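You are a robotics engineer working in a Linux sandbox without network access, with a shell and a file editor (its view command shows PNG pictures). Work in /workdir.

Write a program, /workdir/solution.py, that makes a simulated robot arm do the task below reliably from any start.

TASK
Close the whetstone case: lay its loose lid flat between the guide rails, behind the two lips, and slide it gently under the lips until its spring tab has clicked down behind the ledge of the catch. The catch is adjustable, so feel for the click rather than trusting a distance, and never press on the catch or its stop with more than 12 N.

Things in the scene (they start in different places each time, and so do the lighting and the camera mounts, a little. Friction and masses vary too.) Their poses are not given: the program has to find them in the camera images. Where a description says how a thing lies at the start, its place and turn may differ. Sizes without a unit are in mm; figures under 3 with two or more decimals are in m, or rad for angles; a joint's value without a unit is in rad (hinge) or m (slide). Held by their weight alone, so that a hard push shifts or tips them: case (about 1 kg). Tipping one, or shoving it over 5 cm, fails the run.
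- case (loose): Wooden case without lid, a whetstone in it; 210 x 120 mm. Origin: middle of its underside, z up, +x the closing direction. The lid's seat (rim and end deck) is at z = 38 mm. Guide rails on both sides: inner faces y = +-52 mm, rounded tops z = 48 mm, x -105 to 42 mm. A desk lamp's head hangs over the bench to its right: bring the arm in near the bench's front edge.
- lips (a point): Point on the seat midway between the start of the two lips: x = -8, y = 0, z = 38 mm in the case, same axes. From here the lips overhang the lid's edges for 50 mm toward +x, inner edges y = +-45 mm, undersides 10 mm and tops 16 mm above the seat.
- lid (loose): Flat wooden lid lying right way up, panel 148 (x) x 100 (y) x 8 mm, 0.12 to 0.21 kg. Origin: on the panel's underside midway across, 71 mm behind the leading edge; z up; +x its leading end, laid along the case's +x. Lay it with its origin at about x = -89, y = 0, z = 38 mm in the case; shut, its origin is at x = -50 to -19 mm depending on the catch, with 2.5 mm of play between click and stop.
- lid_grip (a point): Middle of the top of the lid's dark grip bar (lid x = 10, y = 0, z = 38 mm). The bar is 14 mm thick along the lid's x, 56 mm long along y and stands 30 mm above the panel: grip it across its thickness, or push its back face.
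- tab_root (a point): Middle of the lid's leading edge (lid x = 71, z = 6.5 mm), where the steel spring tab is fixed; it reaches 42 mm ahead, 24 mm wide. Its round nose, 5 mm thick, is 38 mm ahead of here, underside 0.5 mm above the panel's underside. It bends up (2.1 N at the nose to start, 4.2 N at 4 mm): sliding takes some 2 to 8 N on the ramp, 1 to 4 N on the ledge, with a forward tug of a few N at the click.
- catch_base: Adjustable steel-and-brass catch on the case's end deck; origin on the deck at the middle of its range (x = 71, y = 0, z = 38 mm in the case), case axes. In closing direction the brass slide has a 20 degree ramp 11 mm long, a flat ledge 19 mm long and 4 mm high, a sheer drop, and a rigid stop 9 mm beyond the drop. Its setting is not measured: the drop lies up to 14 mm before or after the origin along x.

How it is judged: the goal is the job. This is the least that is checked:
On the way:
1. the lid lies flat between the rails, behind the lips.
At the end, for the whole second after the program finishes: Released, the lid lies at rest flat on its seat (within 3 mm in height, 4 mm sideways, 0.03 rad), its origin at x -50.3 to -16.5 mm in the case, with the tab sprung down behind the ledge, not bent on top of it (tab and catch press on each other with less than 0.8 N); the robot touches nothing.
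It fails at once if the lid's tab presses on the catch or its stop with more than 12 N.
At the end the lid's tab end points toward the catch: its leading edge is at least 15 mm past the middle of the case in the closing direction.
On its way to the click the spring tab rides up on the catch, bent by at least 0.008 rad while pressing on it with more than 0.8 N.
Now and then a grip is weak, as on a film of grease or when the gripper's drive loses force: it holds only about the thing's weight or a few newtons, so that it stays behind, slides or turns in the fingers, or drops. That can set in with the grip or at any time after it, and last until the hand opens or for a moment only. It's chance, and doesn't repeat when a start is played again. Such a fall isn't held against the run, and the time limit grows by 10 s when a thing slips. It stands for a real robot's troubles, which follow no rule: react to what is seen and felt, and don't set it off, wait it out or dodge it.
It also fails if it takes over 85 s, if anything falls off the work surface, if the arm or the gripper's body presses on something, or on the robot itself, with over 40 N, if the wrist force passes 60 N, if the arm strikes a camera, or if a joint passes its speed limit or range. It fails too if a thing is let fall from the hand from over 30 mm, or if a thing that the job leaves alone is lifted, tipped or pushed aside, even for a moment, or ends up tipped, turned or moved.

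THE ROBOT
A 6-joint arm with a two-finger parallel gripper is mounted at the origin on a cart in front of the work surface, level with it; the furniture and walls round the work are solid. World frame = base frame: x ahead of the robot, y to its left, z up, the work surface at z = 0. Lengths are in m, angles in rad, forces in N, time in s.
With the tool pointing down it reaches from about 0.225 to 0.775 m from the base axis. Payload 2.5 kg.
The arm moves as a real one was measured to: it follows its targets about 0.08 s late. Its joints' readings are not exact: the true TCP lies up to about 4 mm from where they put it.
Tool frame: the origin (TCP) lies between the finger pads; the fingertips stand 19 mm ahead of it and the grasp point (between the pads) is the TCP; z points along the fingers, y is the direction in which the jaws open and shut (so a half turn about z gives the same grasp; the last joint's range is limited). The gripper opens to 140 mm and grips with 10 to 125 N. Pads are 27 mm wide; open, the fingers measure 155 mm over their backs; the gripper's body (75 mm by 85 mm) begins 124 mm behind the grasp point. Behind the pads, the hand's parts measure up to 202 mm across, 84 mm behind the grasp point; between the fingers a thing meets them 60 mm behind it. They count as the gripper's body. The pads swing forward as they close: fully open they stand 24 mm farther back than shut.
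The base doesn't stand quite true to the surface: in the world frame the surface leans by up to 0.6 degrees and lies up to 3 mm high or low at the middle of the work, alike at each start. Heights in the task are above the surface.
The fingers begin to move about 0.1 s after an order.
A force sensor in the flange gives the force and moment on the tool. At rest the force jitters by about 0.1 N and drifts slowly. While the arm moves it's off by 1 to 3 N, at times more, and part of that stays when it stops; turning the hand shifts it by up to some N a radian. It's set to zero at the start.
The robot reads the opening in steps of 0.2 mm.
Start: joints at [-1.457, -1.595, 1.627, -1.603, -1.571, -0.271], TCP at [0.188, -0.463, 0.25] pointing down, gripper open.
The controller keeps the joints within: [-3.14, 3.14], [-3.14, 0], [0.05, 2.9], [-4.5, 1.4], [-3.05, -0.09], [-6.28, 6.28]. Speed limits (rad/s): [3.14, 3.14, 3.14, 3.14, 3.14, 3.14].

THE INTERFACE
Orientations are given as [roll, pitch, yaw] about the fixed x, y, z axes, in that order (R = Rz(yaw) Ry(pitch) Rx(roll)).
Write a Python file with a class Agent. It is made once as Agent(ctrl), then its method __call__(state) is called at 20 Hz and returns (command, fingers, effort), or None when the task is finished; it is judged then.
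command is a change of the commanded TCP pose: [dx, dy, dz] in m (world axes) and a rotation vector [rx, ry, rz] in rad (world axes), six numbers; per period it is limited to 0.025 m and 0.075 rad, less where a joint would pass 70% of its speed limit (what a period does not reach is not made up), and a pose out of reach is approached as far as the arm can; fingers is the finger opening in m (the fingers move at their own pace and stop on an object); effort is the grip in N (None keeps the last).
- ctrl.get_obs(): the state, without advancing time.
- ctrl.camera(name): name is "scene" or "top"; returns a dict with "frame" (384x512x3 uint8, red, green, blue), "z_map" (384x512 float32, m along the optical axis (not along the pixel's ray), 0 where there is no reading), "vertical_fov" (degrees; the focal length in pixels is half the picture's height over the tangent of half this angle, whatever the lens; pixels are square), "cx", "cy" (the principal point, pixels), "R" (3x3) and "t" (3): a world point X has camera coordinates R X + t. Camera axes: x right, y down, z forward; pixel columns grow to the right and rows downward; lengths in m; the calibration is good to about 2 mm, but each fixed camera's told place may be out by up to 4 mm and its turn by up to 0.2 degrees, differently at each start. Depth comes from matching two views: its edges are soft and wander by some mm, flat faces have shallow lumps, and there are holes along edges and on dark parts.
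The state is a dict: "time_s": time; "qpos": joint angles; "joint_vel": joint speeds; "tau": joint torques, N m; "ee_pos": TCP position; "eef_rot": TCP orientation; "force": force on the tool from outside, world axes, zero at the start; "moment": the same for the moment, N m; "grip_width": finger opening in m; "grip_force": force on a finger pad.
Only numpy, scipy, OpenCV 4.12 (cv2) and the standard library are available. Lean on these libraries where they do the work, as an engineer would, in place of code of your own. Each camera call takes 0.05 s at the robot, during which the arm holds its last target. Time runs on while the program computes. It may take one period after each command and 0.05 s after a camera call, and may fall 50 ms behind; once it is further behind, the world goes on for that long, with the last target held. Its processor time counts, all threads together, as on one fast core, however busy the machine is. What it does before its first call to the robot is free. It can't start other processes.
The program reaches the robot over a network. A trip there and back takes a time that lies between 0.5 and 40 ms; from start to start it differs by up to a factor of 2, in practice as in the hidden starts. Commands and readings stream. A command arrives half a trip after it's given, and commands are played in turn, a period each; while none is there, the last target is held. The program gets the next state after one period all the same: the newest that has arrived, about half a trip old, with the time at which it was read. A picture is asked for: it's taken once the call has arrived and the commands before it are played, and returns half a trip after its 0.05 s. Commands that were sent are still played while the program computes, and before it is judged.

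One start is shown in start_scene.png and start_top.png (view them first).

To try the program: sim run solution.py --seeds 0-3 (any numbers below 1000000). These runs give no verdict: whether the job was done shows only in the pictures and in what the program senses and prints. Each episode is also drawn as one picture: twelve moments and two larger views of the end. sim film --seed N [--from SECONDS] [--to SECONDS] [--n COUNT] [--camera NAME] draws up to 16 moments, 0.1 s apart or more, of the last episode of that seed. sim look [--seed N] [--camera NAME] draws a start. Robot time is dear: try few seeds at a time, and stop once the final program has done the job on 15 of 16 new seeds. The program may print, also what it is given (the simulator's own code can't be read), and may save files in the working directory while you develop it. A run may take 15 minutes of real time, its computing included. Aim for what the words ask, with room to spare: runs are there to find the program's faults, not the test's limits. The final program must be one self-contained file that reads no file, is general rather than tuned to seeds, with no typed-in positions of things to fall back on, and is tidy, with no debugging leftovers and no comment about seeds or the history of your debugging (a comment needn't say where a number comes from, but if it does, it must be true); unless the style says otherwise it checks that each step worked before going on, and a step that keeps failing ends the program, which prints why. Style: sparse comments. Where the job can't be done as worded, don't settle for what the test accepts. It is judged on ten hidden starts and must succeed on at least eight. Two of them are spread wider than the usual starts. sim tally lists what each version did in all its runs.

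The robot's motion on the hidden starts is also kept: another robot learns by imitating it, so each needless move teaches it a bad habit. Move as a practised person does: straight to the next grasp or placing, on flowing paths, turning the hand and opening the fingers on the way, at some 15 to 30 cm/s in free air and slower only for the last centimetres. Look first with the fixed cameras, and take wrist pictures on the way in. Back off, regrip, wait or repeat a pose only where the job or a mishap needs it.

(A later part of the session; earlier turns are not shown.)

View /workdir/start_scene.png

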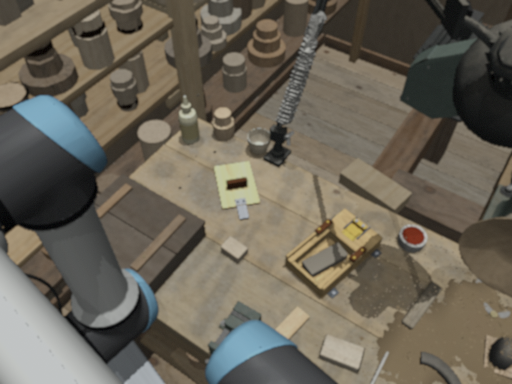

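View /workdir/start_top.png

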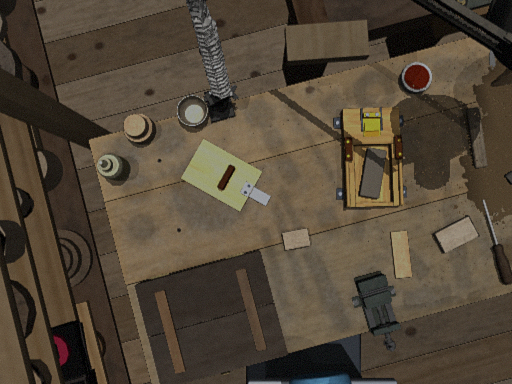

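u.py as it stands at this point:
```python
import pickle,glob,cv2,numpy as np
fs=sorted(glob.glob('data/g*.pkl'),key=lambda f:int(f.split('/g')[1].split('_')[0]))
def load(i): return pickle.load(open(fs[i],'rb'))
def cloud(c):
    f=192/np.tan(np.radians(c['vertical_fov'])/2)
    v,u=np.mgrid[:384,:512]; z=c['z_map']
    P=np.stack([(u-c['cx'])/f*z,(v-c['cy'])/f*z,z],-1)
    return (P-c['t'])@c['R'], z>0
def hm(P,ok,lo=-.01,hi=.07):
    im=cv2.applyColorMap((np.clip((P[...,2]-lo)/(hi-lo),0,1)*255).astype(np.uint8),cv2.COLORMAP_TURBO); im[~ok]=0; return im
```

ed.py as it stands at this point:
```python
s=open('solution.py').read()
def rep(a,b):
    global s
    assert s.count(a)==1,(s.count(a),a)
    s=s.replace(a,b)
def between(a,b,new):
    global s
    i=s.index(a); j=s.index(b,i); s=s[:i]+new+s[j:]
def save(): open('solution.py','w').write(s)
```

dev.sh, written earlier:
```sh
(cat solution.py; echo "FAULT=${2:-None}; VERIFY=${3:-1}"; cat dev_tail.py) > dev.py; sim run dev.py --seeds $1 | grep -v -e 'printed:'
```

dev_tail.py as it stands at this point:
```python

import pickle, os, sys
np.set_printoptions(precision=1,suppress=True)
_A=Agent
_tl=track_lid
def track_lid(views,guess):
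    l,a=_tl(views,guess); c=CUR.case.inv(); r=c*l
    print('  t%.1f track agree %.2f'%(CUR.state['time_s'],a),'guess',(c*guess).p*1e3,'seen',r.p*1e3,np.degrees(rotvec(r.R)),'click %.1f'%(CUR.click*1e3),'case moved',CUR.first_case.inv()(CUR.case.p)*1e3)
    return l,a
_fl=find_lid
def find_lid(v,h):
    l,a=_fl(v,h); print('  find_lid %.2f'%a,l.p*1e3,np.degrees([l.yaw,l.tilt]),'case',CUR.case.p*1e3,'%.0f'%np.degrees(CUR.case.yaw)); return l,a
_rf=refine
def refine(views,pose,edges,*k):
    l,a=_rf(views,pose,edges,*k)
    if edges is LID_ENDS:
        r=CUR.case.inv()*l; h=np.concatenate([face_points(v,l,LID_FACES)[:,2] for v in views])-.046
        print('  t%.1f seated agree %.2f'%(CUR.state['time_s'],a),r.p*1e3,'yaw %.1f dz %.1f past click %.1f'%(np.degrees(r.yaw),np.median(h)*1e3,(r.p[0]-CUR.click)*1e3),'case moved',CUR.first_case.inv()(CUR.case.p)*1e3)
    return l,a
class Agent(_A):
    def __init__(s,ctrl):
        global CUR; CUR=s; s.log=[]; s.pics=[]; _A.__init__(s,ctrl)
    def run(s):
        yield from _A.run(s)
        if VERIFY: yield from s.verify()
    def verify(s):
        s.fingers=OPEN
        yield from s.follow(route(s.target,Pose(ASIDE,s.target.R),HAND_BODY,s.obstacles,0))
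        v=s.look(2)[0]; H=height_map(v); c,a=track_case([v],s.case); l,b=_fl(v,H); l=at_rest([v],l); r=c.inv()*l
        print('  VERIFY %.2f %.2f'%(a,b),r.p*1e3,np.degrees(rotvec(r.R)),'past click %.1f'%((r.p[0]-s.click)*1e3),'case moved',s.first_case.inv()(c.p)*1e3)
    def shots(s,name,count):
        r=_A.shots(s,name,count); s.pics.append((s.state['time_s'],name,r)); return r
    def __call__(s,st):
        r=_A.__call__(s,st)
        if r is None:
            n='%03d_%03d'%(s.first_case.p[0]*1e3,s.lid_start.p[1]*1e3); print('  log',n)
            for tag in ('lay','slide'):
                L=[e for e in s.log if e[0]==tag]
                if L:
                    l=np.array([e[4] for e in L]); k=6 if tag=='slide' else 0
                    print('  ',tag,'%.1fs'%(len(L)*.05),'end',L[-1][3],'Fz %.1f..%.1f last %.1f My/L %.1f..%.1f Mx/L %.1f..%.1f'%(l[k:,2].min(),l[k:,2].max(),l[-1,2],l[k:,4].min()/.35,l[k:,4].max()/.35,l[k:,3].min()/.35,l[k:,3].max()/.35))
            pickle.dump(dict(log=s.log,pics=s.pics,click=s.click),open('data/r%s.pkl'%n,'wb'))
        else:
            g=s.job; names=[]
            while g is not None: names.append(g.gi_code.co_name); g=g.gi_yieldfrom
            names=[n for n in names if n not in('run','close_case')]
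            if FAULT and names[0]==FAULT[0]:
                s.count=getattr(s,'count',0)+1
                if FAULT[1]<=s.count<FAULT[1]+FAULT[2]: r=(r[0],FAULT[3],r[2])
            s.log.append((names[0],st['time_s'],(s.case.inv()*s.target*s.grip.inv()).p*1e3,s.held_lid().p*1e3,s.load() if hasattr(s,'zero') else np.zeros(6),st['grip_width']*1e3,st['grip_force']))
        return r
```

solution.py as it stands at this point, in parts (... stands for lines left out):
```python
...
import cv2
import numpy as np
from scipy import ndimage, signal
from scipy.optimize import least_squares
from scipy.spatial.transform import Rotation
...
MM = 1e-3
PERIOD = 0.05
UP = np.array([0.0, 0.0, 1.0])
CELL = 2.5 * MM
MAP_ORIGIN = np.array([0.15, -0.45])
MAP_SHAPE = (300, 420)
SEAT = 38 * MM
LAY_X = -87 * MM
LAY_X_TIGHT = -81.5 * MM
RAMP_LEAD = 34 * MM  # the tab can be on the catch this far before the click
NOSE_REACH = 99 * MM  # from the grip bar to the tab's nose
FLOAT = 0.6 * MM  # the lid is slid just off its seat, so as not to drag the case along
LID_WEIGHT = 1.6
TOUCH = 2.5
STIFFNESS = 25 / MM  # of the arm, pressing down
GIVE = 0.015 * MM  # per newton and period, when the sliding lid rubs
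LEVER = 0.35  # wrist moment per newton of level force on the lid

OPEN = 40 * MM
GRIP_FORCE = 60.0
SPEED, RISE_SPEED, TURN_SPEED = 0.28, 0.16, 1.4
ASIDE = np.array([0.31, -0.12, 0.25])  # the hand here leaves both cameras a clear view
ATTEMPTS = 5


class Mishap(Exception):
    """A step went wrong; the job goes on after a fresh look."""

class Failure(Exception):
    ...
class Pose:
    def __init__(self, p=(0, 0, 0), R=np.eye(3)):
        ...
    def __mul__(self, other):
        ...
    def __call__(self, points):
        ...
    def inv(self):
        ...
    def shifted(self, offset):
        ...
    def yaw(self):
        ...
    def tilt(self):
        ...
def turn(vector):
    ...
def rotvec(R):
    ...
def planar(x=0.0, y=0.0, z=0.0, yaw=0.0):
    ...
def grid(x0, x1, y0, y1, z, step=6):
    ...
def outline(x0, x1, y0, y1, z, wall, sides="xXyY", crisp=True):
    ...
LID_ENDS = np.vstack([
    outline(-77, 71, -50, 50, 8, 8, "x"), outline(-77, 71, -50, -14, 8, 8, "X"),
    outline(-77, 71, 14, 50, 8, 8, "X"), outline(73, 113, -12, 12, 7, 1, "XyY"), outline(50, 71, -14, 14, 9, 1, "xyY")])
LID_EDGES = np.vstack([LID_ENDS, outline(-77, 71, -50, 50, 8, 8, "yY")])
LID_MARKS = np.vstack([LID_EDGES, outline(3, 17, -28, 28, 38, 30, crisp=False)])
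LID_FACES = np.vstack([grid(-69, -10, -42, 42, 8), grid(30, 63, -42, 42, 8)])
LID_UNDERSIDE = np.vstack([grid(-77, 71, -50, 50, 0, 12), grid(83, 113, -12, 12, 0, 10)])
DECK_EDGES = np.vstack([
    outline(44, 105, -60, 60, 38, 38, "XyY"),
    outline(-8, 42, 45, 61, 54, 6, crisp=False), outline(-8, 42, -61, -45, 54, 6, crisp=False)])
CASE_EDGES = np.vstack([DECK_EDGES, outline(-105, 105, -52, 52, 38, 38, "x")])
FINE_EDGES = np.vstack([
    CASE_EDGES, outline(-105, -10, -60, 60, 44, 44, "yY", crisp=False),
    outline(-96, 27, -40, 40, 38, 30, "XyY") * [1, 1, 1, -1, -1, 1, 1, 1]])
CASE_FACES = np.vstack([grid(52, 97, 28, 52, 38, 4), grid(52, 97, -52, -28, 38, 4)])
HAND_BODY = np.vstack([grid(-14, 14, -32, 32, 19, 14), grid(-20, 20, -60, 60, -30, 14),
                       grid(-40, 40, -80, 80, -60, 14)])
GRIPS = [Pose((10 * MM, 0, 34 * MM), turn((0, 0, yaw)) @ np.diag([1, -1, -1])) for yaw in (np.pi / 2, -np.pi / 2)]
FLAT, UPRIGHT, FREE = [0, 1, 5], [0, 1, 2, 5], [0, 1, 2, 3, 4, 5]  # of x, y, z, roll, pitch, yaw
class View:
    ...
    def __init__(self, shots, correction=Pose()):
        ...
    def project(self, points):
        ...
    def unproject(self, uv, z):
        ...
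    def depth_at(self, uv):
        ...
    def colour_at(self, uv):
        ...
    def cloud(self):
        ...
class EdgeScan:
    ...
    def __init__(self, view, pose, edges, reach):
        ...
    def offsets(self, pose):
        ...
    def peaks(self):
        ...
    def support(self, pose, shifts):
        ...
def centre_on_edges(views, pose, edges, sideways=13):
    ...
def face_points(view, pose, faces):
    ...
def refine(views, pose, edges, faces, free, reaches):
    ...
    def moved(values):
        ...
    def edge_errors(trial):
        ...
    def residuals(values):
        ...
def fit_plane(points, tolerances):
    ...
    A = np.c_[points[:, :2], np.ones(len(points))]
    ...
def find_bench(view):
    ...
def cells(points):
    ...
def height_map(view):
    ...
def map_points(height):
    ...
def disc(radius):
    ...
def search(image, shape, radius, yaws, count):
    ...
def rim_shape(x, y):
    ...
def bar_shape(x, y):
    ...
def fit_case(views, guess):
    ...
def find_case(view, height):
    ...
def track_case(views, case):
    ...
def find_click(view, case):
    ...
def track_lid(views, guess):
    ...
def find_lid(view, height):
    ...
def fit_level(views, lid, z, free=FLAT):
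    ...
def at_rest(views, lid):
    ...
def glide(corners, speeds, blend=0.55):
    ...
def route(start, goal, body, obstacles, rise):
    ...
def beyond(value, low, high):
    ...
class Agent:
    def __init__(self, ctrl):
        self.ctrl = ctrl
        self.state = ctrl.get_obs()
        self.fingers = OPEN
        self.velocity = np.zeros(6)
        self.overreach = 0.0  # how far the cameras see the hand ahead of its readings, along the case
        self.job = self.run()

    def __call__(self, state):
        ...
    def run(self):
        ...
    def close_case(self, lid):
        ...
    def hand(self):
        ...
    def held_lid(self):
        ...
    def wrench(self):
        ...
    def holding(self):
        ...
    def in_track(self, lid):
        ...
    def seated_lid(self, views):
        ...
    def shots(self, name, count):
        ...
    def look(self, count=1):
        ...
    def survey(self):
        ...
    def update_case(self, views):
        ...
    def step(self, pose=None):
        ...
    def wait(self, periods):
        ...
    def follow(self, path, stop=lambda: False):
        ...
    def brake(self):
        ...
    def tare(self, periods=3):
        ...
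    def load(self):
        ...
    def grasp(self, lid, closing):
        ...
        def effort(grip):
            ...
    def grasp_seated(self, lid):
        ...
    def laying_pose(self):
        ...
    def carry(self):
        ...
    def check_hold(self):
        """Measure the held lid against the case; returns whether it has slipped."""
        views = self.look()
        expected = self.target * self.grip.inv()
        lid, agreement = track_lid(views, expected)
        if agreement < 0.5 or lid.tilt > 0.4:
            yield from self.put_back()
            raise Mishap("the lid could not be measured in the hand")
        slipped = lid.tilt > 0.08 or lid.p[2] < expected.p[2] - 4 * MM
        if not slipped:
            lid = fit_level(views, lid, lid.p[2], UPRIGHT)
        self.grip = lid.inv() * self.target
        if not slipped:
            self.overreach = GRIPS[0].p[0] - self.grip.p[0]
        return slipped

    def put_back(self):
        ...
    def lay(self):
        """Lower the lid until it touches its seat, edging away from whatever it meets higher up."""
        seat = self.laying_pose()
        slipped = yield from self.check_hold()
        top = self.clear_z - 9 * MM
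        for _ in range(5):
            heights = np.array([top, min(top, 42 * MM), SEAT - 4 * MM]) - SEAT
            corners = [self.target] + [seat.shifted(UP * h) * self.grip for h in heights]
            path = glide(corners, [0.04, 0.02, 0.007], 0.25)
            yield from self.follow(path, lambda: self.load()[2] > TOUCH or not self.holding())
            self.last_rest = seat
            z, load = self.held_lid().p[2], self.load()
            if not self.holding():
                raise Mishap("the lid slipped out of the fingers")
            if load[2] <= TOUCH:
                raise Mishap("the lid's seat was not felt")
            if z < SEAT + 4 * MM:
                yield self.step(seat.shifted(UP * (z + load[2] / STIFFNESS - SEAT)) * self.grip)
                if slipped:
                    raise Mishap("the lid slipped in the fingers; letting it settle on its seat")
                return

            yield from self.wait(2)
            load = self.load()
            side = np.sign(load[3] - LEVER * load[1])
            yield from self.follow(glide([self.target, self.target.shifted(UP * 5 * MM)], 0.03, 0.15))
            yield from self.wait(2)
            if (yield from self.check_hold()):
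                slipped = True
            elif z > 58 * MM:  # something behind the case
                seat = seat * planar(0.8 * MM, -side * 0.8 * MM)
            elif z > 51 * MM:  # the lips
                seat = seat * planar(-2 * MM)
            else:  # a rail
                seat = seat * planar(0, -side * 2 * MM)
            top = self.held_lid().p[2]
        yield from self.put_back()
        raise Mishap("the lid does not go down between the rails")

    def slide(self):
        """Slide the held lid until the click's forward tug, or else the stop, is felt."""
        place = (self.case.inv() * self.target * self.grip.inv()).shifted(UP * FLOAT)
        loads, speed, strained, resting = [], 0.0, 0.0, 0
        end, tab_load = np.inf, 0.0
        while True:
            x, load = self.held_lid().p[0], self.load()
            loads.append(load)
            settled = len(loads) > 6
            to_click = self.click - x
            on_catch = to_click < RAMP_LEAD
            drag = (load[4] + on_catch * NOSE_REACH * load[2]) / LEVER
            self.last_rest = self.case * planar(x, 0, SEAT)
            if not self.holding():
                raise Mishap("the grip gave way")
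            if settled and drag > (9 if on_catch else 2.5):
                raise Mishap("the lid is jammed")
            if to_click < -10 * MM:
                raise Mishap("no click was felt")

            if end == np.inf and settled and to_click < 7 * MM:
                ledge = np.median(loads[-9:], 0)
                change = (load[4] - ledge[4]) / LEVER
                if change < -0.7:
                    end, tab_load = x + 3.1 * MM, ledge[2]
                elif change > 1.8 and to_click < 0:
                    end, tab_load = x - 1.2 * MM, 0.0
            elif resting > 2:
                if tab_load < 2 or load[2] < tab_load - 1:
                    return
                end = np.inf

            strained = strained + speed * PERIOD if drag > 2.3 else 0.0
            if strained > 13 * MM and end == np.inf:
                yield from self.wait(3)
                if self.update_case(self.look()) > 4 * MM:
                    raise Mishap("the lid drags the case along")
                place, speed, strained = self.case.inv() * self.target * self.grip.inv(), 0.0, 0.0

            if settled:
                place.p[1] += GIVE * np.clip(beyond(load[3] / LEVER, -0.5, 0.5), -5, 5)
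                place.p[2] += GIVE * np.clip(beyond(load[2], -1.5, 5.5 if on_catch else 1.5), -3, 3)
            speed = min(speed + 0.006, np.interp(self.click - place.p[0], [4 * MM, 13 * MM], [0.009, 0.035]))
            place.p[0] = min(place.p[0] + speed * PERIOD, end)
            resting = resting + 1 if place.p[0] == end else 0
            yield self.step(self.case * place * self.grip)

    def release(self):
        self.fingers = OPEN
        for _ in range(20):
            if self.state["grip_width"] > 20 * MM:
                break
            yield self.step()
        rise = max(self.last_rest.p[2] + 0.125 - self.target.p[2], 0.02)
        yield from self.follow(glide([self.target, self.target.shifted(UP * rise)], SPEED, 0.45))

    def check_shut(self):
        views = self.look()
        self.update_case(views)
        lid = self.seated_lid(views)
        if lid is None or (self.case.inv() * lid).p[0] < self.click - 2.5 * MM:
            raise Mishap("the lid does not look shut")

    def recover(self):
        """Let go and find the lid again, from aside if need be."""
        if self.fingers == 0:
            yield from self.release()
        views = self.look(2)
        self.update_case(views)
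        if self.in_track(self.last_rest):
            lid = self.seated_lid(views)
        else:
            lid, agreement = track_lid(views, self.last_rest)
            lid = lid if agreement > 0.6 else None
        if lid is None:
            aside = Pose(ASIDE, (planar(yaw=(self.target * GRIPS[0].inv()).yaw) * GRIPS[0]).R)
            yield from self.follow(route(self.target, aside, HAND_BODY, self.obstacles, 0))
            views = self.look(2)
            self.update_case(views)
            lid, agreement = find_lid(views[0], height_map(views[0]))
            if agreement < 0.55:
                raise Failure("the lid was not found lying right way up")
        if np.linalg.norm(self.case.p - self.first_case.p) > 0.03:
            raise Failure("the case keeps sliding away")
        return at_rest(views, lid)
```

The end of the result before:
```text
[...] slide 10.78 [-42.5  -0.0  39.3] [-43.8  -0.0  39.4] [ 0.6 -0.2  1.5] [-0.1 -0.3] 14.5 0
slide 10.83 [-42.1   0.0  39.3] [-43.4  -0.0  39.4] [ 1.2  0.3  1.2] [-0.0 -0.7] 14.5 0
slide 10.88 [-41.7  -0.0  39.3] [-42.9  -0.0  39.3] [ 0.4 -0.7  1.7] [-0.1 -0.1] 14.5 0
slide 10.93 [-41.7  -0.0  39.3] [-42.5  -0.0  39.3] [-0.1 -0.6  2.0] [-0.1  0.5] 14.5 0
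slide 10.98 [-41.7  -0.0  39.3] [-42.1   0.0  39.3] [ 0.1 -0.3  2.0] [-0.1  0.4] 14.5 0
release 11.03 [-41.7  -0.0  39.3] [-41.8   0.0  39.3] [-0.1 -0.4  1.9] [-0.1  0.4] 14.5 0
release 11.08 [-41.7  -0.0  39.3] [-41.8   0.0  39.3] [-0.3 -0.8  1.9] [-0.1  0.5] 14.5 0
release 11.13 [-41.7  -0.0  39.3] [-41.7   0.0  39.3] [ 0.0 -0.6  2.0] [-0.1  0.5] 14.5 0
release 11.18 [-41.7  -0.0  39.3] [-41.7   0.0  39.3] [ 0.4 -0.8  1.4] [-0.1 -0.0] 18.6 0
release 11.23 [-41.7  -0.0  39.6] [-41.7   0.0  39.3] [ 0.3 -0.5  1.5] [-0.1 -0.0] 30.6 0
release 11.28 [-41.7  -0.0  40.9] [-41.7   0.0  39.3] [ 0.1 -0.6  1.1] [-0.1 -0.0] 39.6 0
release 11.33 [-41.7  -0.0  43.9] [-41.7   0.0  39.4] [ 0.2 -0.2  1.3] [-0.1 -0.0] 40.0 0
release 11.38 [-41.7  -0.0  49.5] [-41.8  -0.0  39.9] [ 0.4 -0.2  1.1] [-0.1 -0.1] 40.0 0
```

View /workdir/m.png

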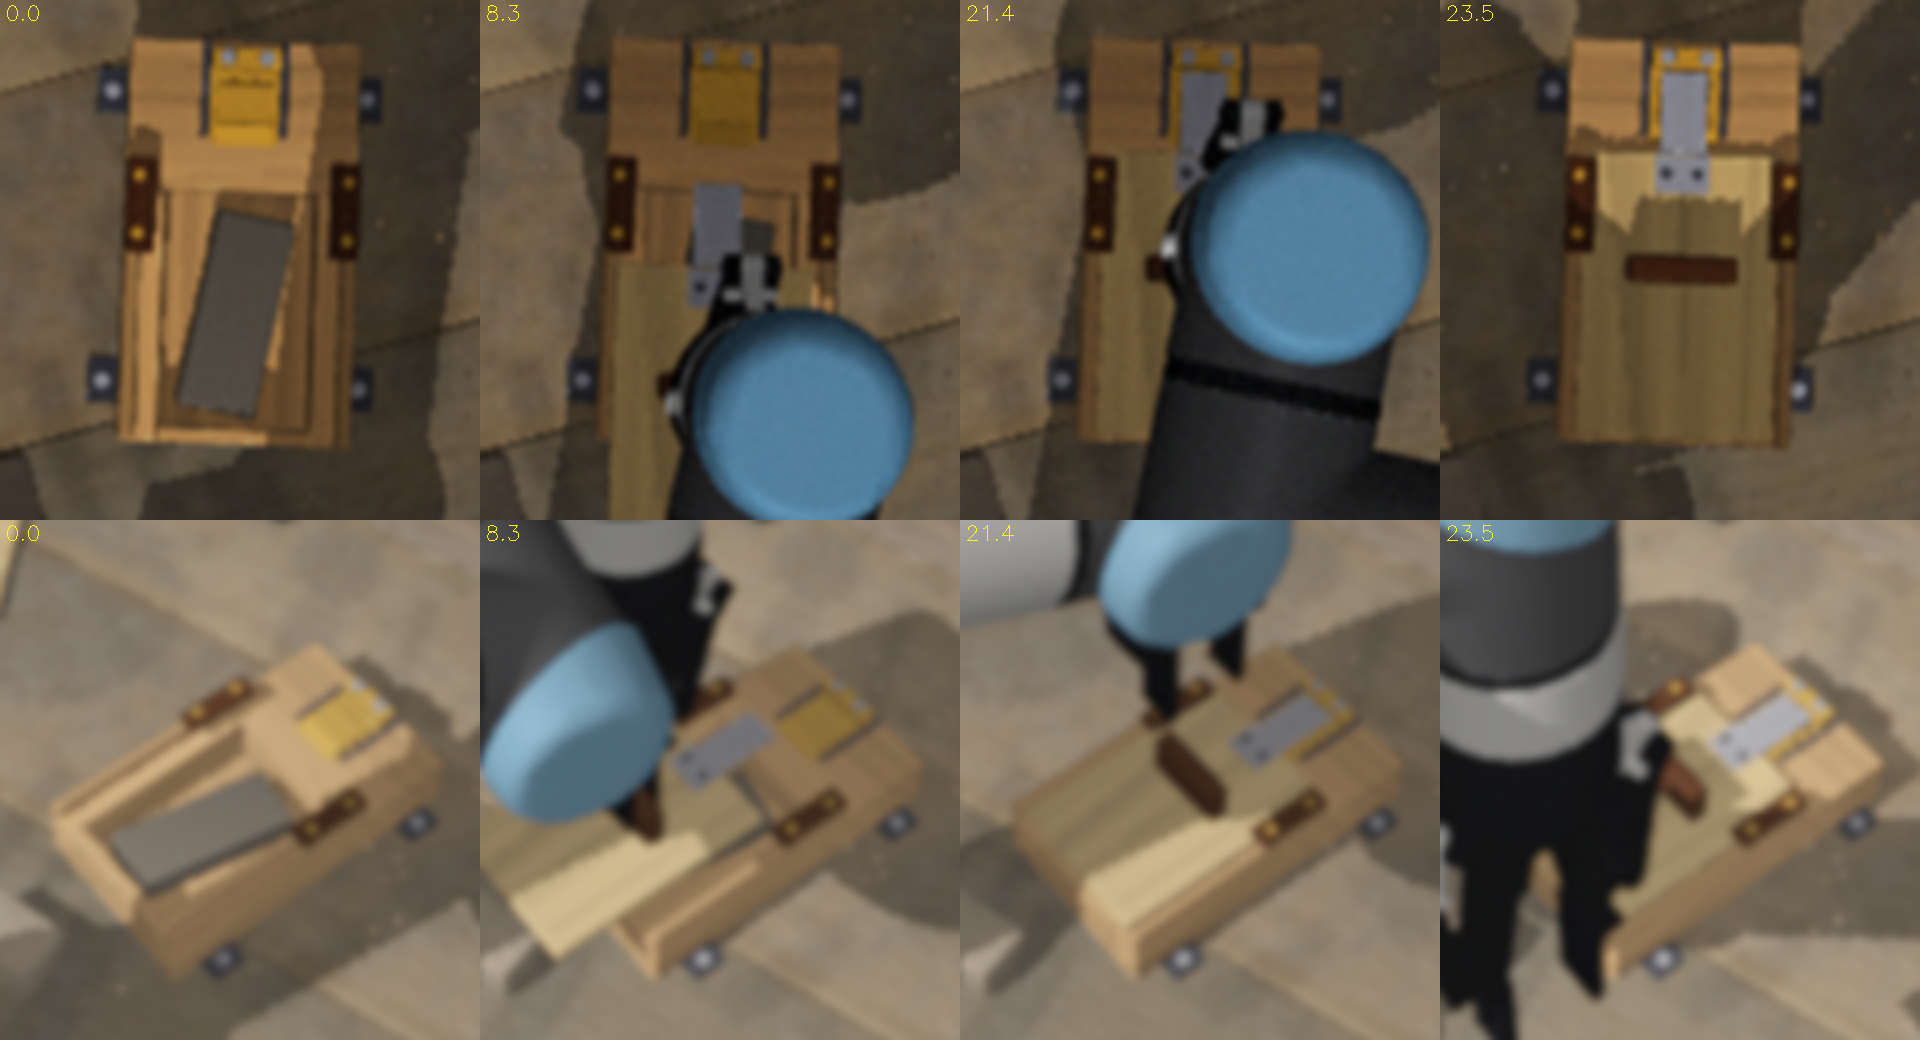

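```bash
cd /workdir; cat > v5.py <<'E'
from u import *
from scipy import ndimage
np.set_printoptions(precision=3,suppress=True)
for i in (0,3,7):
  d=load(i); Q=[]
  for n in('top','scene'):
    c=d[n][0]; P,ok=cloud(c); z=c['z_map']; sm=(ndimage.maximum_filter(z,3)-ndimage.minimum_filter(z,3))<.03
    p=P[ok&sm]; Q.append(p[(p[:,2]>.25)&(p[:,0]>.5)&(p[:,1]<.05)&(p[:,0]<.85)])
  Q=np.vstack(Q)
  for z in np.arange(.35,.8,.05):
    q=Q[(Q[:,2]>z)&(Q[:,2]<z+.05)]
    if len(q): 
      k=np.linalg.norm(q[:,:2]-[.65,-.1],axis=1); print(i,'z %.2f'%z,len(q),q[k.argmin()],'%.3f'%k.min())
E
python3 v5.py
```

```text
0 z 0.45 71 [ 0.674 -0.264  0.496] 0.166
0 z 0.50 1410 [ 0.695 -0.203  0.55 ] 0.113
0 z 0.55 1591 [ 0.7   -0.198  0.555] 0.110
0 z 0.60 1288 [ 0.685 -0.144  0.637] 0.056
0 z 0.65 1392 [ 0.7   -0.13   0.666] 0.058
3 z 0.45 101 [ 0.675 -0.253  0.499] 0.155
3 z 0.50 1606 [ 0.701 -0.196  0.549] 0.109
3 z 0.55 1880 [ 0.722 -0.175  0.575] 0.104
3 z 0.60 1899 [ 0.691 -0.126  0.634] 0.048
3 z 0.65 1779 [ 0.691 -0.127  0.665] 0.049
7 z 0.45 81 [ 0.675 -0.251  0.498] 0.153
7 z 0.50 1703 [ 0.7   -0.195  0.55 ] 0.108
7 z 0.55 2087 [ 0.699 -0.196  0.555] 0.108
7 z 0.60 1752 [ 0.69  -0.137  0.634] 0.055
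7 z 0.65 2017 [ 0.696 -0.13   0.668] 0.055
```

```bash
cd /workdir; python3 - <<'E'
from ed import *
rep("self.click - 2.5 * MM","self.click - 4 * MM")
rep("self.last_rest.p[2] + 0.125","self.last_rest.p[2] + 0.11")
rep("leaves both cameras a clear view","leaves the top camera a clear view")
rep("route(self.target, aside, HAND_BODY, self.obstacles, 0))","glide([self.target, aside], SPEED))")
rep("agreement < 0.5 or lid.tilt","agreement < 0.4 or lid.tilt")
rep("elif change > 1.8 and to_click < 0:","elif change > 1.8 or (drag > STRAIN and to_click < -4 * MM):")
rep("if drag > 2.3 else","if drag > STRAIN else")
rep("(9 if on_catch else 2.5)","(9 if on_catch else STRAIN)")
rep("TOUCH = 2.5\n","TOUCH = 2.5\nSTRAIN = 2.4  # a push that may be moving the case instead of the lid\n")
rep('''            if z < SEAT + 4 * MM:
                yield self.step(seat.shifted(UP * (z + load[2] / STIFFNESS - SEAT)) * self.grip)
''','''            yield self.step(self.target.shifted(UP * (self.hand().p[2] + load[2] / STIFFNESS - self.target.p[2])))
            if z < SEAT + 4 * MM:
''')
rep('''            yield from self.wait(2)
            load = self.load()
            side''','''            load = self.load()
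            side''')
rep('''        self.job = self.run()''','''        self.job = self.run()''')
save()
E
sed -n '/^class Agent/,$p' solution.py; sed -i 's/route(s.target,Pose(ASIDE,s.target.R),HAND_BODY,s.obstacles,0)/glide([s.target,Pose(ASIDE,s.target.R)],SPEED)/' dev_tail.py; bash dev.sh 300-307 | grep -v drawn
```

```text
class Agent:
    def __init__(self, ctrl):
        self.ctrl = ctrl
        self.state = ctrl.get_obs()
        self.fingers = OPEN
        self.velocity = np.zeros(6)
        self.overreach = 0.0  # how far the cameras see the hand ahead of its readings, along the case
        self.job = self.run()

    def __call__(self, state):
        self.state = state
        return next(self.job, None)

    def run(self):
        try:
            lid = self.survey()
            for _ in range(ATTEMPTS):
                try:
                    yield from self.close_case(lid)
                    return
                except Mishap as mishap:
                    print(f"{self.state['time_s']:.1f} s: {mishap}")
                    lid = yield from self.recover()
            raise Failure(f"the case is still open after {ATTEMPTS} attempts")
        except Failure as failure:
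            print(f"Stopping: {failure}")

    def close_case(self, lid):
        if self.in_track(lid):
            yield from self.grasp_seated(lid)
        else:
            yield from self.grasp(lid, closing=OPEN)
            yield from self.carry()
            yield from self.lay()
        yield from self.slide()
        yield from self.release()
        self.check_shut()
        print("The case is shut.")

    # ------------------------------------------------------------ sensing

    def hand(self):
        R = Rotation.from_euler("xyz", self.state["eef_rot"]).as_matrix()
        return self.bench.inv() * Pose(self.state["ee_pos"], R)

    def held_lid(self):
        """The lid's pose in the case, going by the arm."""
        return self.case.inv() * self.hand() * self.grip.inv()

    def wrench(self):
        return (np.array([self.state["force"], self.state["moment"]]) @ self.bench.R @ self.case.R).ravel()

    def holding(self):
        return 7 * MM < self.state["grip_width"] < 17 * MM

    def in_track(self, lid):
        seen = self.case.inv() * lid
        return (-0.1 < seen.p[0] < -0.01 and abs(seen.p[1]) < 4 * MM and abs(seen.p[2] - SEAT) < 3.5 * MM
                and abs(seen.yaw) < 0.06 and seen.tilt < 0.06)

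    def seated_lid(self, views):
        """The lid, if it is seen flat between the rails about where it was left."""
        x = (self.case.inv() * self.last_rest).p[0]
        guess = centre_on_edges(views, self.case * planar(x, 0, SEAT), LID_MARKS, sideways=2)
        lid, agreement = refine(views, guess, LID_ENDS, LID_FACES, FLAT, (2, 1.5))
        heights = np.concatenate([face_points(view, lid, LID_FACES)[:, 2] for view in views]) - SEAT - 8 * MM
        flat = len(heights) > 30 and abs(np.median(heights)) < 3.5 * MM
        return lid if agreement > 0.3 and flat and self.in_track(lid) else None

    def shots(self, name, count):
        return [self.ctrl.camera(name) for _ in range(count)]

    def look(self, count=1):
        return [View(self.shots(name, count), correction) for name, correction in self.corrections.items()]

    def survey(self):
        """Level both cameras to the bench, make them agree on the case, and find the lid."""
        shots = {name: self.shots(name, 2) for name in ("top", "scene")}
        benches = [find_bench(View(pictures)) for pictures in shots.values()]
        self.bench = Pose(np.mean([b.p for b in benches], 0), turn(np.mean([rotvec(b.R) for b in benches], 0)))
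        self.target = self.hand()

        top, scene = (View(pictures, bench.inv()) for pictures, bench in zip(shots.values(), benches))
        case, agreement = find_case(top, height_map(top))
        if agreement < 0.45:
            raise Failure("the case was not found")
        other, agreement = fit_case([scene], case)
        half = (other.p - case.p) / 2 if agreement > 0.4 else np.zeros(3)
        self.corrections = {"top": Pose(half) * benches[0].inv(), "scene": Pose(-half) * benches[1].inv()}
        self.case = self.first_case = case.shifted(half)

        top = View(shots["top"], self.corrections["top"])
        height = height_map(top)
        self.click = find_click(top, self.case)
        lid, agreement = find_lid(top, height)
        if agreement < 0.65:
            raise Failure("the lid was not found")
        lid = self.lid_start = at_rest([top], lid)

        x, y, z = lid.inv()(map_points(height)).transpose(2, 0, 1) / MM
        height[(abs(x) < 80) & (abs(y) < 55) & (z < 48)] = 0
        self.height = height
        self.obstacles = cv2.dilate(height, disc(6)) + 10 * MM
        return lid

    def update_case(self, views):
        case, agreement = track_case(views, self.case)
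        moved = np.linalg.norm(case.p - self.case.p)
        if agreement < 0.45 or moved < 1.5 * MM:
            return 0.0
        self.case = case
        return moved

    # ------------------------------------------------------------ moving

    def step(self, pose=None):
        pose = pose or self.target
        self.velocity = np.r_[pose.p - self.target.p, rotvec(pose.R @ self.target.R.T)]
        self.target = pose
        return (self.velocity.reshape(2, 3) @ self.bench.R.T).ravel(), self.fingers, GRIP_FORCE

    def wait(self, periods):
        for _ in range(periods):
            yield self.step()

    def follow(self, path, stop=lambda: False):
        """Returns whether the path was followed to its end."""
        for pose in path:
            if stop():
                return False
            yield self.step(pose)
        return True

    def brake(self):
        velocity = self.velocity
        for share in (0.75, 0.5, 0.25, 0):
            yield self.step(Pose(self.target.p + share * velocity[:3], turn(share * velocity[3:]) @ self.target.R))

    def tare(self, periods=3):
        readings = []
        for _ in range(periods):
            yield self.step()
            readings.append(self.wrench())
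        self.zero = np.mean(readings, 0)

    def load(self):
        """Force and moment since the last tare, in the case's axes."""
        return self.wrench() - self.zero

    # ------------------------------------------------------------ steps

    def grasp(self, lid, closing):
        """Come down on the grip bar and close the fingers by `closing` a period."""
        def effort(grip):
            first = rotvec((lid * grip).R @ self.target.R.T)[2]
            second = (self.case.inv() * lid).yaw
            swing = np.arctan2(lid.p[1], lid.p[0]) - np.arctan2(self.target.p[1], self.target.p[0])
            last_joint = self.state["qpos"][5] + swing - first + second
            return abs(first) + 10 * (abs(last_joint) > 5.6)

        self.grip = min(GRIPS, key=effort)
        self.last_rest = lid
        path = route(self.target, lid * self.grip, HAND_BODY, self.obstacles, 0.06)
        yield from self.follow(path[:-2])
        self.zero = self.wrench() - np.r_[UP * LID_WEIGHT, 0, 0, 0]
        for i in range(40):
            self.fingers = max(self.fingers - closing, 0.0)
            width = self.state["grip_width"]
            yield self.step(path[min(i - 2, -1)])
            if self.fingers == 0 and width < 0.025 and abs(self.state["grip_width"] - width) < 0.5 * MM:
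                break
        if not self.holding():
            raise Mishap("the fingers did not close on the grip bar")

    def grasp_seated(self, lid):
        """Close slowly on a lid between the rails, as its tab may be at the catch."""
        x = (self.case.inv() * lid).p[0]
        yield from self.grasp(self.case * planar(x - self.overreach, 0, SEAT), closing=1.5 * MM)
        views = self.look()
        self.update_case(views)
        self.grip = (self.seated_lid(views) or lid).inv() * self.target

    def laying_pose(self):
        """Where to lay the lid: close to the lips and a little aside if something tall stands behind the case."""
        tail = grid(-81, -60, -54, 54, 0, 2.5)
        tall = self.height[cells((self.case * planar(LAY_X))(tail))] > SEAT
        if tall.any():
            return self.case * planar(LAY_X_TIGHT, -1.3 * MM * np.sign(tail[tall, 1].mean()), SEAT)
        return self.case * planar(LAY_X, 0, SEAT)

    def carry(self):
        seat = self.laying_pose()
        self.clear_z = max(np.max(self.obstacles[cells(seat(LID_UNDERSIDE))]), 0.066)
        hover = seat.shifted(UP * (self.clear_z - SEAT)) * self.grip
        path = route(self.target, hover, self.grip.inv()(LID_UNDERSIDE), self.obstacles, 0.012)
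        arrived = yield from self.follow(path, lambda: not self.holding() or self.load()[2] > 12)
        if not arrived:
            yield from self.brake()
            if self.holding():
                yield from self.put_back()
                raise Mishap("the lid met something on the way")
        yield from self.tare()
        if not self.holding():
            raise Mishap("the lid slipped out of the fingers")

    def check_hold(self):
        """Measure the held lid against the case; returns whether it has slipped."""
        views = self.look()
        expected = self.target * self.grip.inv()
        lid, agreement = track_lid(views, expected)
        if agreement < 0.4 or lid.tilt > 0.4:
            yield from self.put_back()
            raise Mishap("the lid could not be measured in the hand")
        slipped = lid.tilt > 0.08 or lid.p[2] < expected.p[2] - 4 * MM
        if not slipped:
            lid = fit_level(views, lid, lid.p[2], UPRIGHT)
        self.grip = lid.inv() * self.target
        if not slipped:
            self.overreach = GRIPS[0].p[0] - self.grip.p[0]
        return slipped

    def put_back(self):
        rest = self.lid_start * self.grip
        body = self.grip.inv()(LID_UNDERSIDE - UP * 0.025)
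        yield from self.follow(route(self.target, rest.shifted(UP * 0.04), body, self.obstacles, 0.05))
        yield from self.tare()
        yield from self.follow(glide([self.target, rest], 0.02, 0.2), lambda: self.load()[2] > 4)
        self.last_rest = self.lid_start

    def lay(self):
        """Lower the lid until it touches its seat, edging away from whatever it meets higher up."""
        seat = self.laying_pose()
        slipped = yield from self.check_hold()
        top = self.clear_z - 9 * MM
        for _ in range(5):
            heights = np.array([top, min(top, 42 * MM), SEAT - 4 * MM]) - SEAT
            corners = [self.target] + [seat.shifted(UP * h) * self.grip for h in heights]
            path = glide(corners, [0.04, 0.02, 0.007], 0.25)
            yield from self.follow(path, lambda: self.load()[2] > TOUCH or not self.holding())
            self.last_rest = seat
            z, load = self.held_lid().p[2], self.load()
            if not self.holding():
                raise Mishap("the lid slipped out of the fingers")
            if load[2] <= TOUCH:
                raise Mishap("the lid's seat was not felt")
            yield self.step(self.target.shifted(UP * (self.hand().p[2] + load[2] / STIFFNESS - self.target.p[2])))
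            if z < SEAT + 4 * MM:
                if slipped:
                    raise Mishap("the lid slipped in the fingers; letting it settle on its seat")
                return

            load = self.load()
            side = np.sign(load[3] - LEVER * load[1])
            yield from self.follow(glide([self.target, self.target.shifted(UP * 5 * MM)], 0.03, 0.15))
            yield from self.wait(2)
            if (yield from self.check_hold()):
                slipped = True
            elif z > 58 * MM:  # something behind the case
                seat = seat * planar(0.8 * MM, -side * 0.8 * MM)
            elif z > 51 * MM:  # the lips
                seat = seat * planar(-2 * MM)
            else:  # a rail
                seat = seat * planar(0, -side * 2 * MM)
            top = self.held_lid().p[2]
        yield from self.put_back()
        raise Mishap("the lid does not go down between the rails")

    def slide(self):
        """Slide the held lid until the click's forward tug, or else the stop, is felt."""
        place = (self.case.inv() * self.target * self.grip.inv()).shifted(UP * FLOAT)
        loads, speed, strained, resting = [], 0.0, 0.0, 0
        end, tab_load = np.inf, 0.0
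        while True:
            x, load = self.held_lid().p[0], self.load()
            loads.append(load)
            settled = len(loads) > 6
            to_click = self.click - x
            on_catch = to_click < RAMP_LEAD
            drag = (load[4] + on_catch * NOSE_REACH * load[2]) / LEVER
            self.last_rest = self.case * planar(x, 0, SEAT)
            if not self.holding():
                raise Mishap("the grip gave way")
            if settled and drag > (9 if on_catch else STRAIN):
                raise Mishap("the lid is jammed")
            if to_click < -10 * MM:
                raise Mishap("no click was felt")

            if end == np.inf and settled and to_click < 7 * MM:
                ledge = np.median(loads[-9:], 0)
                change = (load[4] - ledge[4]) / LEVER
                if change < -0.7:
                    end, tab_load = x + 3.1 * MM, ledge[2]
                elif change > 1.8 or (drag > STRAIN and to_click < -4 * MM):
                    end, tab_load = x - 1.2 * MM, 0.0
            elif resting > 2:
                if tab_load < 2 or load[2] < tab_load - 1:
                    return
                end = np.inf

            strained = strained + speed * PERIOD if drag > STRAIN else 0.0
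            if strained > 13 * MM and end == np.inf:
                yield from self.wait(3)
                if self.update_case(self.look()) > 4 * MM:
                    raise Mishap("the lid drags the case along")
                place, speed, strained = self.case.inv() * self.target * self.grip.inv(), 0.0, 0.0

            if settled:
                place.p[1] += GIVE * np.clip(beyond(load[3] / LEVER, -0.5, 0.5), -5, 5)
                place.p[2] += GIVE * np.clip(beyond(load[2], -1.5, 5.5 if on_catch else 1.5), -3, 3)
            speed = min(speed + 0.006, np.interp(self.click - place.p[0], [4 * MM, 13 * MM], [0.009, 0.035]))
            place.p[0] = min(place.p[0] + speed * PERIOD, end)
            resting = resting + 1 if place.p[0] == end else 0
            yield self.step(self.case * place * self.grip)

    def release(self):
        self.fingers = OPEN
        for _ in range(20):
            if self.state["grip_width"] > 20 * MM:
                break
            yield self.step()
        rise = max(self.last_rest.p[2] + 0.11 - self.target.p[2], 0.02)
        yield from self.follow(glide([self.target, self.target.shifted(UP * rise)], SPEED, 0.45))

    def check_shut(self):
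        views = self.look()
        self.update_case(views)
        lid = self.seated_lid(views)
        if lid is None or (self.case.inv() * lid).p[0] < self.click - 4 * MM:
            raise Mishap("the lid does not look shut")

    def recover(self):
        """Let go and find the lid again, from aside if need be."""
        if self.fingers == 0:
            yield from self.release()
        views = self.look(2)
        self.update_case(views)
        if self.in_track(self.last_rest):
            lid = self.seated_lid(views)
        else:
            lid, agreement = track_lid(views, self.last_rest)
            lid = lid if agreement > 0.6 else None
        if lid is None:
            aside = Pose(ASIDE, (planar(yaw=(self.target * GRIPS[0].inv()).yaw) * GRIPS[0]).R)
            yield from self.follow(glide([self.target, aside], SPEED))
            views = self.look(2)
            self.update_case(views)
            lid, agreement = find_lid(views[0], height_map(views[0]))
            if agreement < 0.55:
                raise Failure("the lid was not found lying right way up")
        if np.linalg.norm(self.case.p - self.first_case.p) > 0.03:
            raise Failure("the case keeps sliding away")
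        return at_rest(views, lid)
seed 300: ran (16.86 s, 0.71 s of it while the program computed)
  peaks (forces smoothed over 0.04 s; joint_speed as a share of its limit): {'wrist_N': 8.24, 'joint_speed': 0.26}
      find_lid 0.98 [520.4 335.3  -0.8] [81.4  0.4] case [607.5  59.5   0. ] 9
      t7.7 track agree 0.84 guess [-87.   0.  66.] seen [-86.1   0.1  67.2] [ 0.4 -1.   0.1] click -23.2 case moved [0. 0. 0.]
      t13.2 seated agree 0.80 [-21.4   0.7  38. ] yaw -0.2 dz 0.0 past click 1.8 case moved [0. 0. 0.]
    The case is shut.
      VERIFY 0.93 0.52 [-27.2  -1.5  38. ] [0.  0.  0.2] past click -3.9 case moved [-0.3  0.7  0. ]
      log 607_335
       lay 1.8s end [-87.1   0.   38.5] Fz -0.3..7.5 last 7.5 My/L -0.1..1.6 Mx/L -0.1..0.3
       slide 2.7s end [-22.5   0.   39.2] Fz -0.3..3.8 last 0.7 My/L -2.7..1.1 Mx/L -0.0..0.0
seed 301: ran (16.53 s, 1.17 s of it while the program computed)
  peaks (forces smoothed over 0.04 s; joint_speed as a share of its limit): {'wrist_N': 7.95, 'joint_speed': 0.24}
      find_lid 0.98 [552.7 247.6  -0. ] [63.5  1.3] case [593.3 -54.    0. ] 13
      t7.8 track agree 0.83 guess [-87.   0.  66.] seen [-86.7  -2.1  68.5] [ 2.  -1.8  0. ] click -31.2 case moved [0. 0. 0.]
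      t13.1 seated agree 0.75 [-29.8  -0.1  38. ] yaw 0.5 dz 0.2 past click 1.4 case moved [0. 0. 0.]
    The case is shut.
      VERIFY 0.89 0.87 [-29.6   0.3  38. ] [0.  0.  0.1] past click 1.7 case moved [-0.3 -0.   0. ]
      log 593_247
       lay 1.7s end [-87.1   0.1  39.5] Fz -1.0..6.5 last 6.5 My/L 0.0..1.8 Mx/L -0.0..1.1
       slide 2.6s end [-29.8   0.1  40.2] Fz -1.1..3.5 last -0.9 My/L -2.6..1.0 Mx/L -0.0..0.1
seed 302: stopped at 86.44 s: the program stopped with an error, or used up its computing time (86.44 s, 0.7 s of it while the program computed)
  peaks (forces smoothed over 0.04 s; joint_speed as a share of its limit): {'wrist_N': 25.91, 'joint_speed': 0.55}
    Traceback (most recent call last):
      File "/workdir/dev.py", line 807, in __call__
        pickle.dump(dict(log=s.log,pics=s.pics,click=s.click),open('data/r%s.pkl'%n,'wb'))
        ~~~~~~~~~~~^^^^^^^^^^^^^^^^^^^^^^^^^^^^^^^^^^^^^^^^^^^^^^^^^^^^^^^^^^^^^^^^^^^^^^^
    OSError: [Errno 27] File too large
      find_lid 0.99 [528.6 295.4  -0.6] [-116.2    2. ] case [575.2  60.    0. ] -11
      t7.8 track agree 0.63 guess [-81.5  -1.3  82.5] seen [-77.4  -2.5  79.3] [ 2.3 -1.3  0.5] click -45.5 case moved [0. 0. 0.]
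      t8.9 track agree 0.73 guess [-81.5  -1.3  77.7] seen [-81.5  -0.9  78.1] [ 3.2 -1.2 -0.2] click -45.5 case moved [0. 0. 0.]
      t10.1 track agree 0.73 guess [-80.7  -2.1  78. ] seen [-80.8  -1.6  78.1] [ 3.  -1.2 -0. ] click -45.5 case moved [0. 0. 0.]
      t11.2 track agree 0.73 guess [-79.9  -2.9  78.1] seen [-79.9  -2.6  78.1] [ 3.  -1.  -0.2] click -45.5 case moved [0. 0. 0.]
      t12.3 track agree 0.72 guess [-79.1  -3.7  77.8] seen [-79.   -3.5  77.4] [ 2.7 -1.2  0.1] click -45.5 case moved [0. 0. 0.]
      t13.5 track agree 0.69 guess [-78.3  -4.5  77.5] seen [-78.4  -4.2  77.5] [ 2.2 -0.8  0. ] click -45.5 case moved [0. 0. 0.]
    18.6 s: the lid does not go down between the rails
      t19.6 track agree 0.77 guess [-90.1 222.7   0. ] seen [-87.  227.9   2.6] [  -1.2    0.6 -105.2] click -45.5 case moved [0. 0. 0.]
      t23.8 track agree 0.68 guess [-81.5  -1.3  82.5] seen [-77.5  -2.4  84.4] [ 1.7 -1.5  0.5] click -45.5 case moved [0. 0. 0.]
      t24.9 track agree 0.75 guess [-81.5  -1.3  79.1] seen [-81.5  -1.   79.2] [ 1.9 -1.2 -0.1] click -45.5 case moved [0. 0. 0.]
      t26.0 track agree 0.70 guess [-80.7  -2.1  79.1] seen [-80.9  -1.9  79.1] [ 1.5 -1.3 -0.1] click -45.5 case moved [0. 0. 0.]
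      t27.2 track agree 0.70 guess [-79.9  -2.9  79.2] seen [-79.8  -2.7  78.5] [ 1.3 -1.4 -0.1] click -45.5 case moved [0. 0. 0.]
      t28.3 track agree 0.67 guess [-79.1  -3.7  78.4] seen [-79.2  -3.5  78.3] [ 1.2 -1.6 -0.1] click -45.5 case moved [0. 0. 0.]
      t29.4 track agree 0.72 guess [-78.3  -4.5  78.3] seen [-78.1  -4.6  78.3] [ 1.9 -1.   0. ] click -45.5 case moved [0. 0. 0.]
    34.6 s: the lid does not go down between the rails
      t35.5 track agree 0.72 guess [-90.1 222.7   0. ] seen [-86.5 228.4   2.3] [  -1.1    1.1 -105.2] click -45.5 case moved [0. 0. 0.]
      t39.8 track agree 0.67 guess [-81.5  -1.3  82.5] seen [-77.5  -2.3  81.8] [ 1.3 -1.5  0.4] click -45.5 case moved [0. 0. 0.]
      t40.8 track agree 0.69 guess [-81.5  -1.3  78.8] seen [-81.4  -0.9  78.2] [ 2.8 -1.8 -0.1] click -45.5 case moved [0. 0. 0.]
      t42.0 track agree 0.71 guess [-80.7  -2.1  78. ] seen [-80.7  -1.8  78.3] [ 1.7 -1.  -0.1] click -45.5 case moved [0. 0. 0.]
      t43.1 track agree 0.72 guess [-79.9  -2.9  78.3] seen [-80.1  -2.8  78.1] [ 2.7 -1.1 -0.1] click -45.5 case moved [0. 0. 0.]
      t44.2 track agree 0.69 guess [-79.1  -3.7  77.9] seen [-79.3  -3.4  78.1] [ 2.1 -1.2  0. ] click -45.5 case moved [0. 0. 0.]
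      t45.4 track agree 0.74 guess [-78.3  -4.5  78.1] seen [-77.9  -4.2  77.7] [ 2.5 -1.  -0.1] click -45.5 case moved [0. 0. 0.]
    50.6 s: the lid does not go down between the rails
      t51.5 track agree 0.75 guess [-90.1 222.7   0. ] seen [-86.7 228.3   2.6] [  -1.     0.6 -105.2] click -45.5 case moved [0. 0. 0.]
      t55.7 track agree 0.69 guess [-81.5  -1.3  82.5] seen [-77.4  -2.5  84.5] [ 1.2 -1.4  0.5] click -45.5 case moved [0. 0. 0.]
      t56.9 track agree 0.74 guess [-81.5  -1.3  78.5] seen [-81.7  -1.1  78.5] [ 1.5 -0.9 -0.1] click -45.5 case moved [0. 0. 0.]
      t58.0 track agree 0.74 guess [-80.7  -2.1  78.5] seen [-80.7  -1.7  78.6] [ 1.9 -0.7 -0. ] click -45.5 case moved [0. 0. 0.]
      t59.1 track agree 0.71 guess [-79.9  -2.9  78.6] seen [-80.   -3.   78.3] [ 1.4 -0.9 -0.1] click -45.5 case moved [0. 0. 0.]
      t60.3 track agree 0.72 guess [-79.1  -3.7  78.1] seen [-79.1  -3.5  78.5] [ 2.4 -1.2  0.1] click -45.5 case moved [0. 0. 0.]
      t61.4 track agree 0.72 guess [-78.3  -4.5  78.3] seen [-78.6  -4.3  78. ] [ 1.5 -0.9 -0.1] click -45.5 case moved [0. 0. 0.]
    66.6 s: the lid does not go down between the rails
      t67.5 track agree 0.77 guess [-90.1 222.7   0. ] seen [-86.4 228.    2.7] [  -0.2   -0.2 -105.2] click -45.5 case moved [0. 0. 0.]
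      t71.7 track agree 0.67 guess [-81.5  -1.3  82.5] seen [-77.4  -2.4  84.4] [ 1.7 -1.3  0.5] click -45.5 case moved [0. 0. 0.]
      t72.8 track agree 0.74 guess [-81.5  -1.3  79.2] seen [-81.4  -1.   79. ] [ 2.3 -1.3 -0.1] click -45.5 case moved [0. 0. 0.]
      t74.0 track agree 0.69 guess [-80.7  -2.1  78.8] seen [-80.9  -1.9  78.8] [ 1.8 -1.4 -0.1] click -45.5 case moved [0. 0. 0.]
      t75.1 track agree 0.69 guess [-79.9  -2.9  78.7] seen [-79.9  -2.6  78.3] [ 2.  -1.7 -0.1] click -45.5 case moved [0. 0. 0.]
      t76.2 track agree 0.75 guess [-79.1  -3.7  78.4] seen [-79.1  -3.7  78.5] [ 1.8 -1.3 -0.1] click -45.5 case moved [0. 0. 0.]
      t77.4 track agree 0.70 guess [-78.3  -4.5  78.4] seen [-78.1  -4.4  78.1] [ 2. -1. -0.] click -45.5 case moved [0. 0. 0.]
    82.5 s: the lid does not go down between the rails
      t83.5 track agree 0.74 guess [-90.1 222.7   0. ] seen [-86.4 228.4   2.5] [  -0.7    0.9 -105.3] click -45.5 case moved [0. 0. 0.]
    Stopping: the case is still open after 5 attempts
      VERIFY 0.91 0.95 [-84.  228.5   0. ] [  -0.    -0.  -106.1] past click -38.5 case moved [-0.8 -0.4  0. ]
      log 575_295
       lay 48.7s end [-90.2 222.6   2.6] Fz -2.0..15.0 last -0.0 My/L -0.1..2.4 Mx/L -0.5..0.4
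seed 303: ran (16.51 s, 0.67 s of it while the program computed)
  peaks (forces smoothed over 0.04 s; joint_speed as a share of its limit): {'wrist_N': 8.05, 'joint_speed': 0.25}
      find_lid 0.97 [545.5 287.2  -0.3] [57.6  1. ] case [604.9 -50.2   0. ] 11
      t7.7 track agree 0.84 guess [-87.   0.  66.] seen [-83.2   2.6  67.6] [ 1.9 -0.8 -0.3] click -34.0 case moved [0. 0. 0.]
      t12.9 seated agree 0.71 [-32.5   1.1  38. ] yaw -0.6 dz -1.0 past click 1.5 case moved [0. 0. 0.]
    The case is shut.
      VERIFY 0.87 0.82 [-31.9  -0.8  38. ] [0.  0.  0.5] past click 2.1 case moved [-0.4 -0.1  0. ]
      log 604_287
       lay 1.8s end [-87.1   0.1  38.7] Fz -0.5..3.3 last 3.3 My/L -0.0..0.3 Mx/L -0.1..0.6
       slide 2.5s end [-32.9   0.1  39.3] Fz -1.0..4.1 last -0.1 My/L -2.4..1.1 Mx/L -0.1..0.1
seed 304: ran (16.41 s, 0.72 s of it while the program computed)
  peaks (forces smoothed over 0.04 s; joint_speed as a share of its limit): {'wrist_N': 6.02, 'joint_speed': 0.39}
      find_lid 0.99 [573.4 180.5  -0.1] [165.4   3.2] case [607.5 -51.1   0. ] -9
      t8.2 track agree 0.90 guess [-87.  -0.  66.] seen [-85.2   5.7  67.6] [ 3.  -1.   0.1] click -47.5 case moved [0. 0. 0.]
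      t12.9 seated agree 0.76 [-46.3   0.1  38. ] yaw -0.0 dz -0.5 past click 1.2 case moved [0. 0. 0.]
    The case is shut.
      VERIFY 0.88 0.92 [-46.6  -0.9  38. ] [0.  0.  0.4] past click 0.9 case moved [-0.1  0.4  0. ]
      log 607_180
       lay 1.7s end [-87.    0.   39.1] Fz -0.6..5.4 last 5.4 My/L -0.1..1.2 Mx/L -0.1..0.4
       slide 2.0s end [-46.8   0.   39.8] Fz -0.7..3.1 last -0.6 My/L -2.1..0.9 Mx/L -0.1..0.0
seed 305: ran (17.91 s, 1.1 s of it while the program computed)
  peaks (forces smoothed over 0.04 s; joint_speed as a share of its limit): {'wrist_N': 6.1, 'joint_speed': 0.39}
      find_lid 0.99 [537.9 331.1   0.4] [122.7   1.6] case [585.5  67.1   0. ] -15
      t8.6 track agree 0.81 guess [-87.    0.   82.3] seen [-88.    8.4  84. ] [ 2.5 -1.2  0.3] click -49.2 case moved [0. 0. 0.]
      t14.3 seated agree 0.61 [-47.3   0.7  38. ] yaw 0.2 dz -0.6 past click 1.9 case moved [0. 0. 0.]
    The case is shut.
      VERIFY 0.93 0.86 [-47.3  -0.6  38. ] [0. 0. 0.] past click 1.9 case moved [-0.3  0.   0. ]
      log 585_331
       lay 2.5s end [-87.    0.   39.6] Fz -0.4..5.5 last 5.5 My/L -0.1..0.8 Mx/L -0.1..0.1
       slide 2.1s end [-47.8  -0.   40.3] Fz -0.3..3.7 last -0.2 My/L -2.5..0.9 Mx/L -0.1..0.0
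seed 306: ran (16.81 s, 1.07 s of it while the program computed)
  peaks (forces smoothed over 0.04 s; joint_speed as a share of its limit): {'wrist_N': 4.68, 'joint_speed': 0.33}
      find_lid 0.99 [582.3 225.4   0.1] [158.5   2.8] case [ 635.5 -104.1    0. ] 16
      t8.3 track agree 0.82 guess [-87.   0.  66.] seen [-82.8   2.7  67.2] [-0.1 -1.4  0.1] click -46.8 case moved [0. 0. 0.]
      t13.2 seated agree 0.73 [-45.1  -0.2  38. ] yaw 0.1 dz 0.2 past click 1.7 case moved [0. 0. 0.]
    The case is shut.
      VERIFY 0.90 0.89 [-44.7  -0.1  38. ] [0.  0.  0.3] past click 2.0 case moved [-0.3 -0.   0. ]
      log 635_225
       lay 1.8s end [-87.    0.1  38.6] Fz -0.3..4.0 last 4.0 My/L -0.0..0.5 Mx/L -0.0..0.5
       slide 2.1s end [-44.9   0.1  39.3] Fz -0.0..2.8 last 0.7 My/L -1.3..1.2 Mx/L -0.3..0.1
seed 307: ran (16.75 s, 0.92 s of it while the program computed)
  peaks (forces smoothed over 0.04 s; joint_speed as a share of its limit): {'wrist_N': 6.52, 'joint_speed': 0.4}
      find_lid 0.99 [573.2 204.2  -0.4] [153.9   0.6] case [635.4  24.    0. ] -9
      t8.3 track agree 0.82 guess [-87.   0.  66.] seen [-87.4  12.4  66.6] [ 2.2 -0.7  0.3] click -46.8 case moved [0. 0. 0.]
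      t13.2 seated agree 0.80 [-45.4  -0.8  38. ] yaw 0.3 dz -0.4 past click 1.4 case moved [0. 0. 0.]
    The case is shut.
      VERIFY 0.99 0.87 [-45.4  -0.4  38. ] [0.  0.  0.2] past click 1.4 case moved [-0.4  0.2  0. ]
      log 635_204
       lay 1.8s end [-87.    0.1  39.5] Fz -1.0..5.3 last 5.3 My/L -0.0..1.7 Mx/L -0.2..0.5
       slide 2.1s end [-45.8  -0.   40.1] Fz -1.4..1.1 last -0.5 My/L -1.3..1.8 Mx/L -0.5..-0.0
8 run
```

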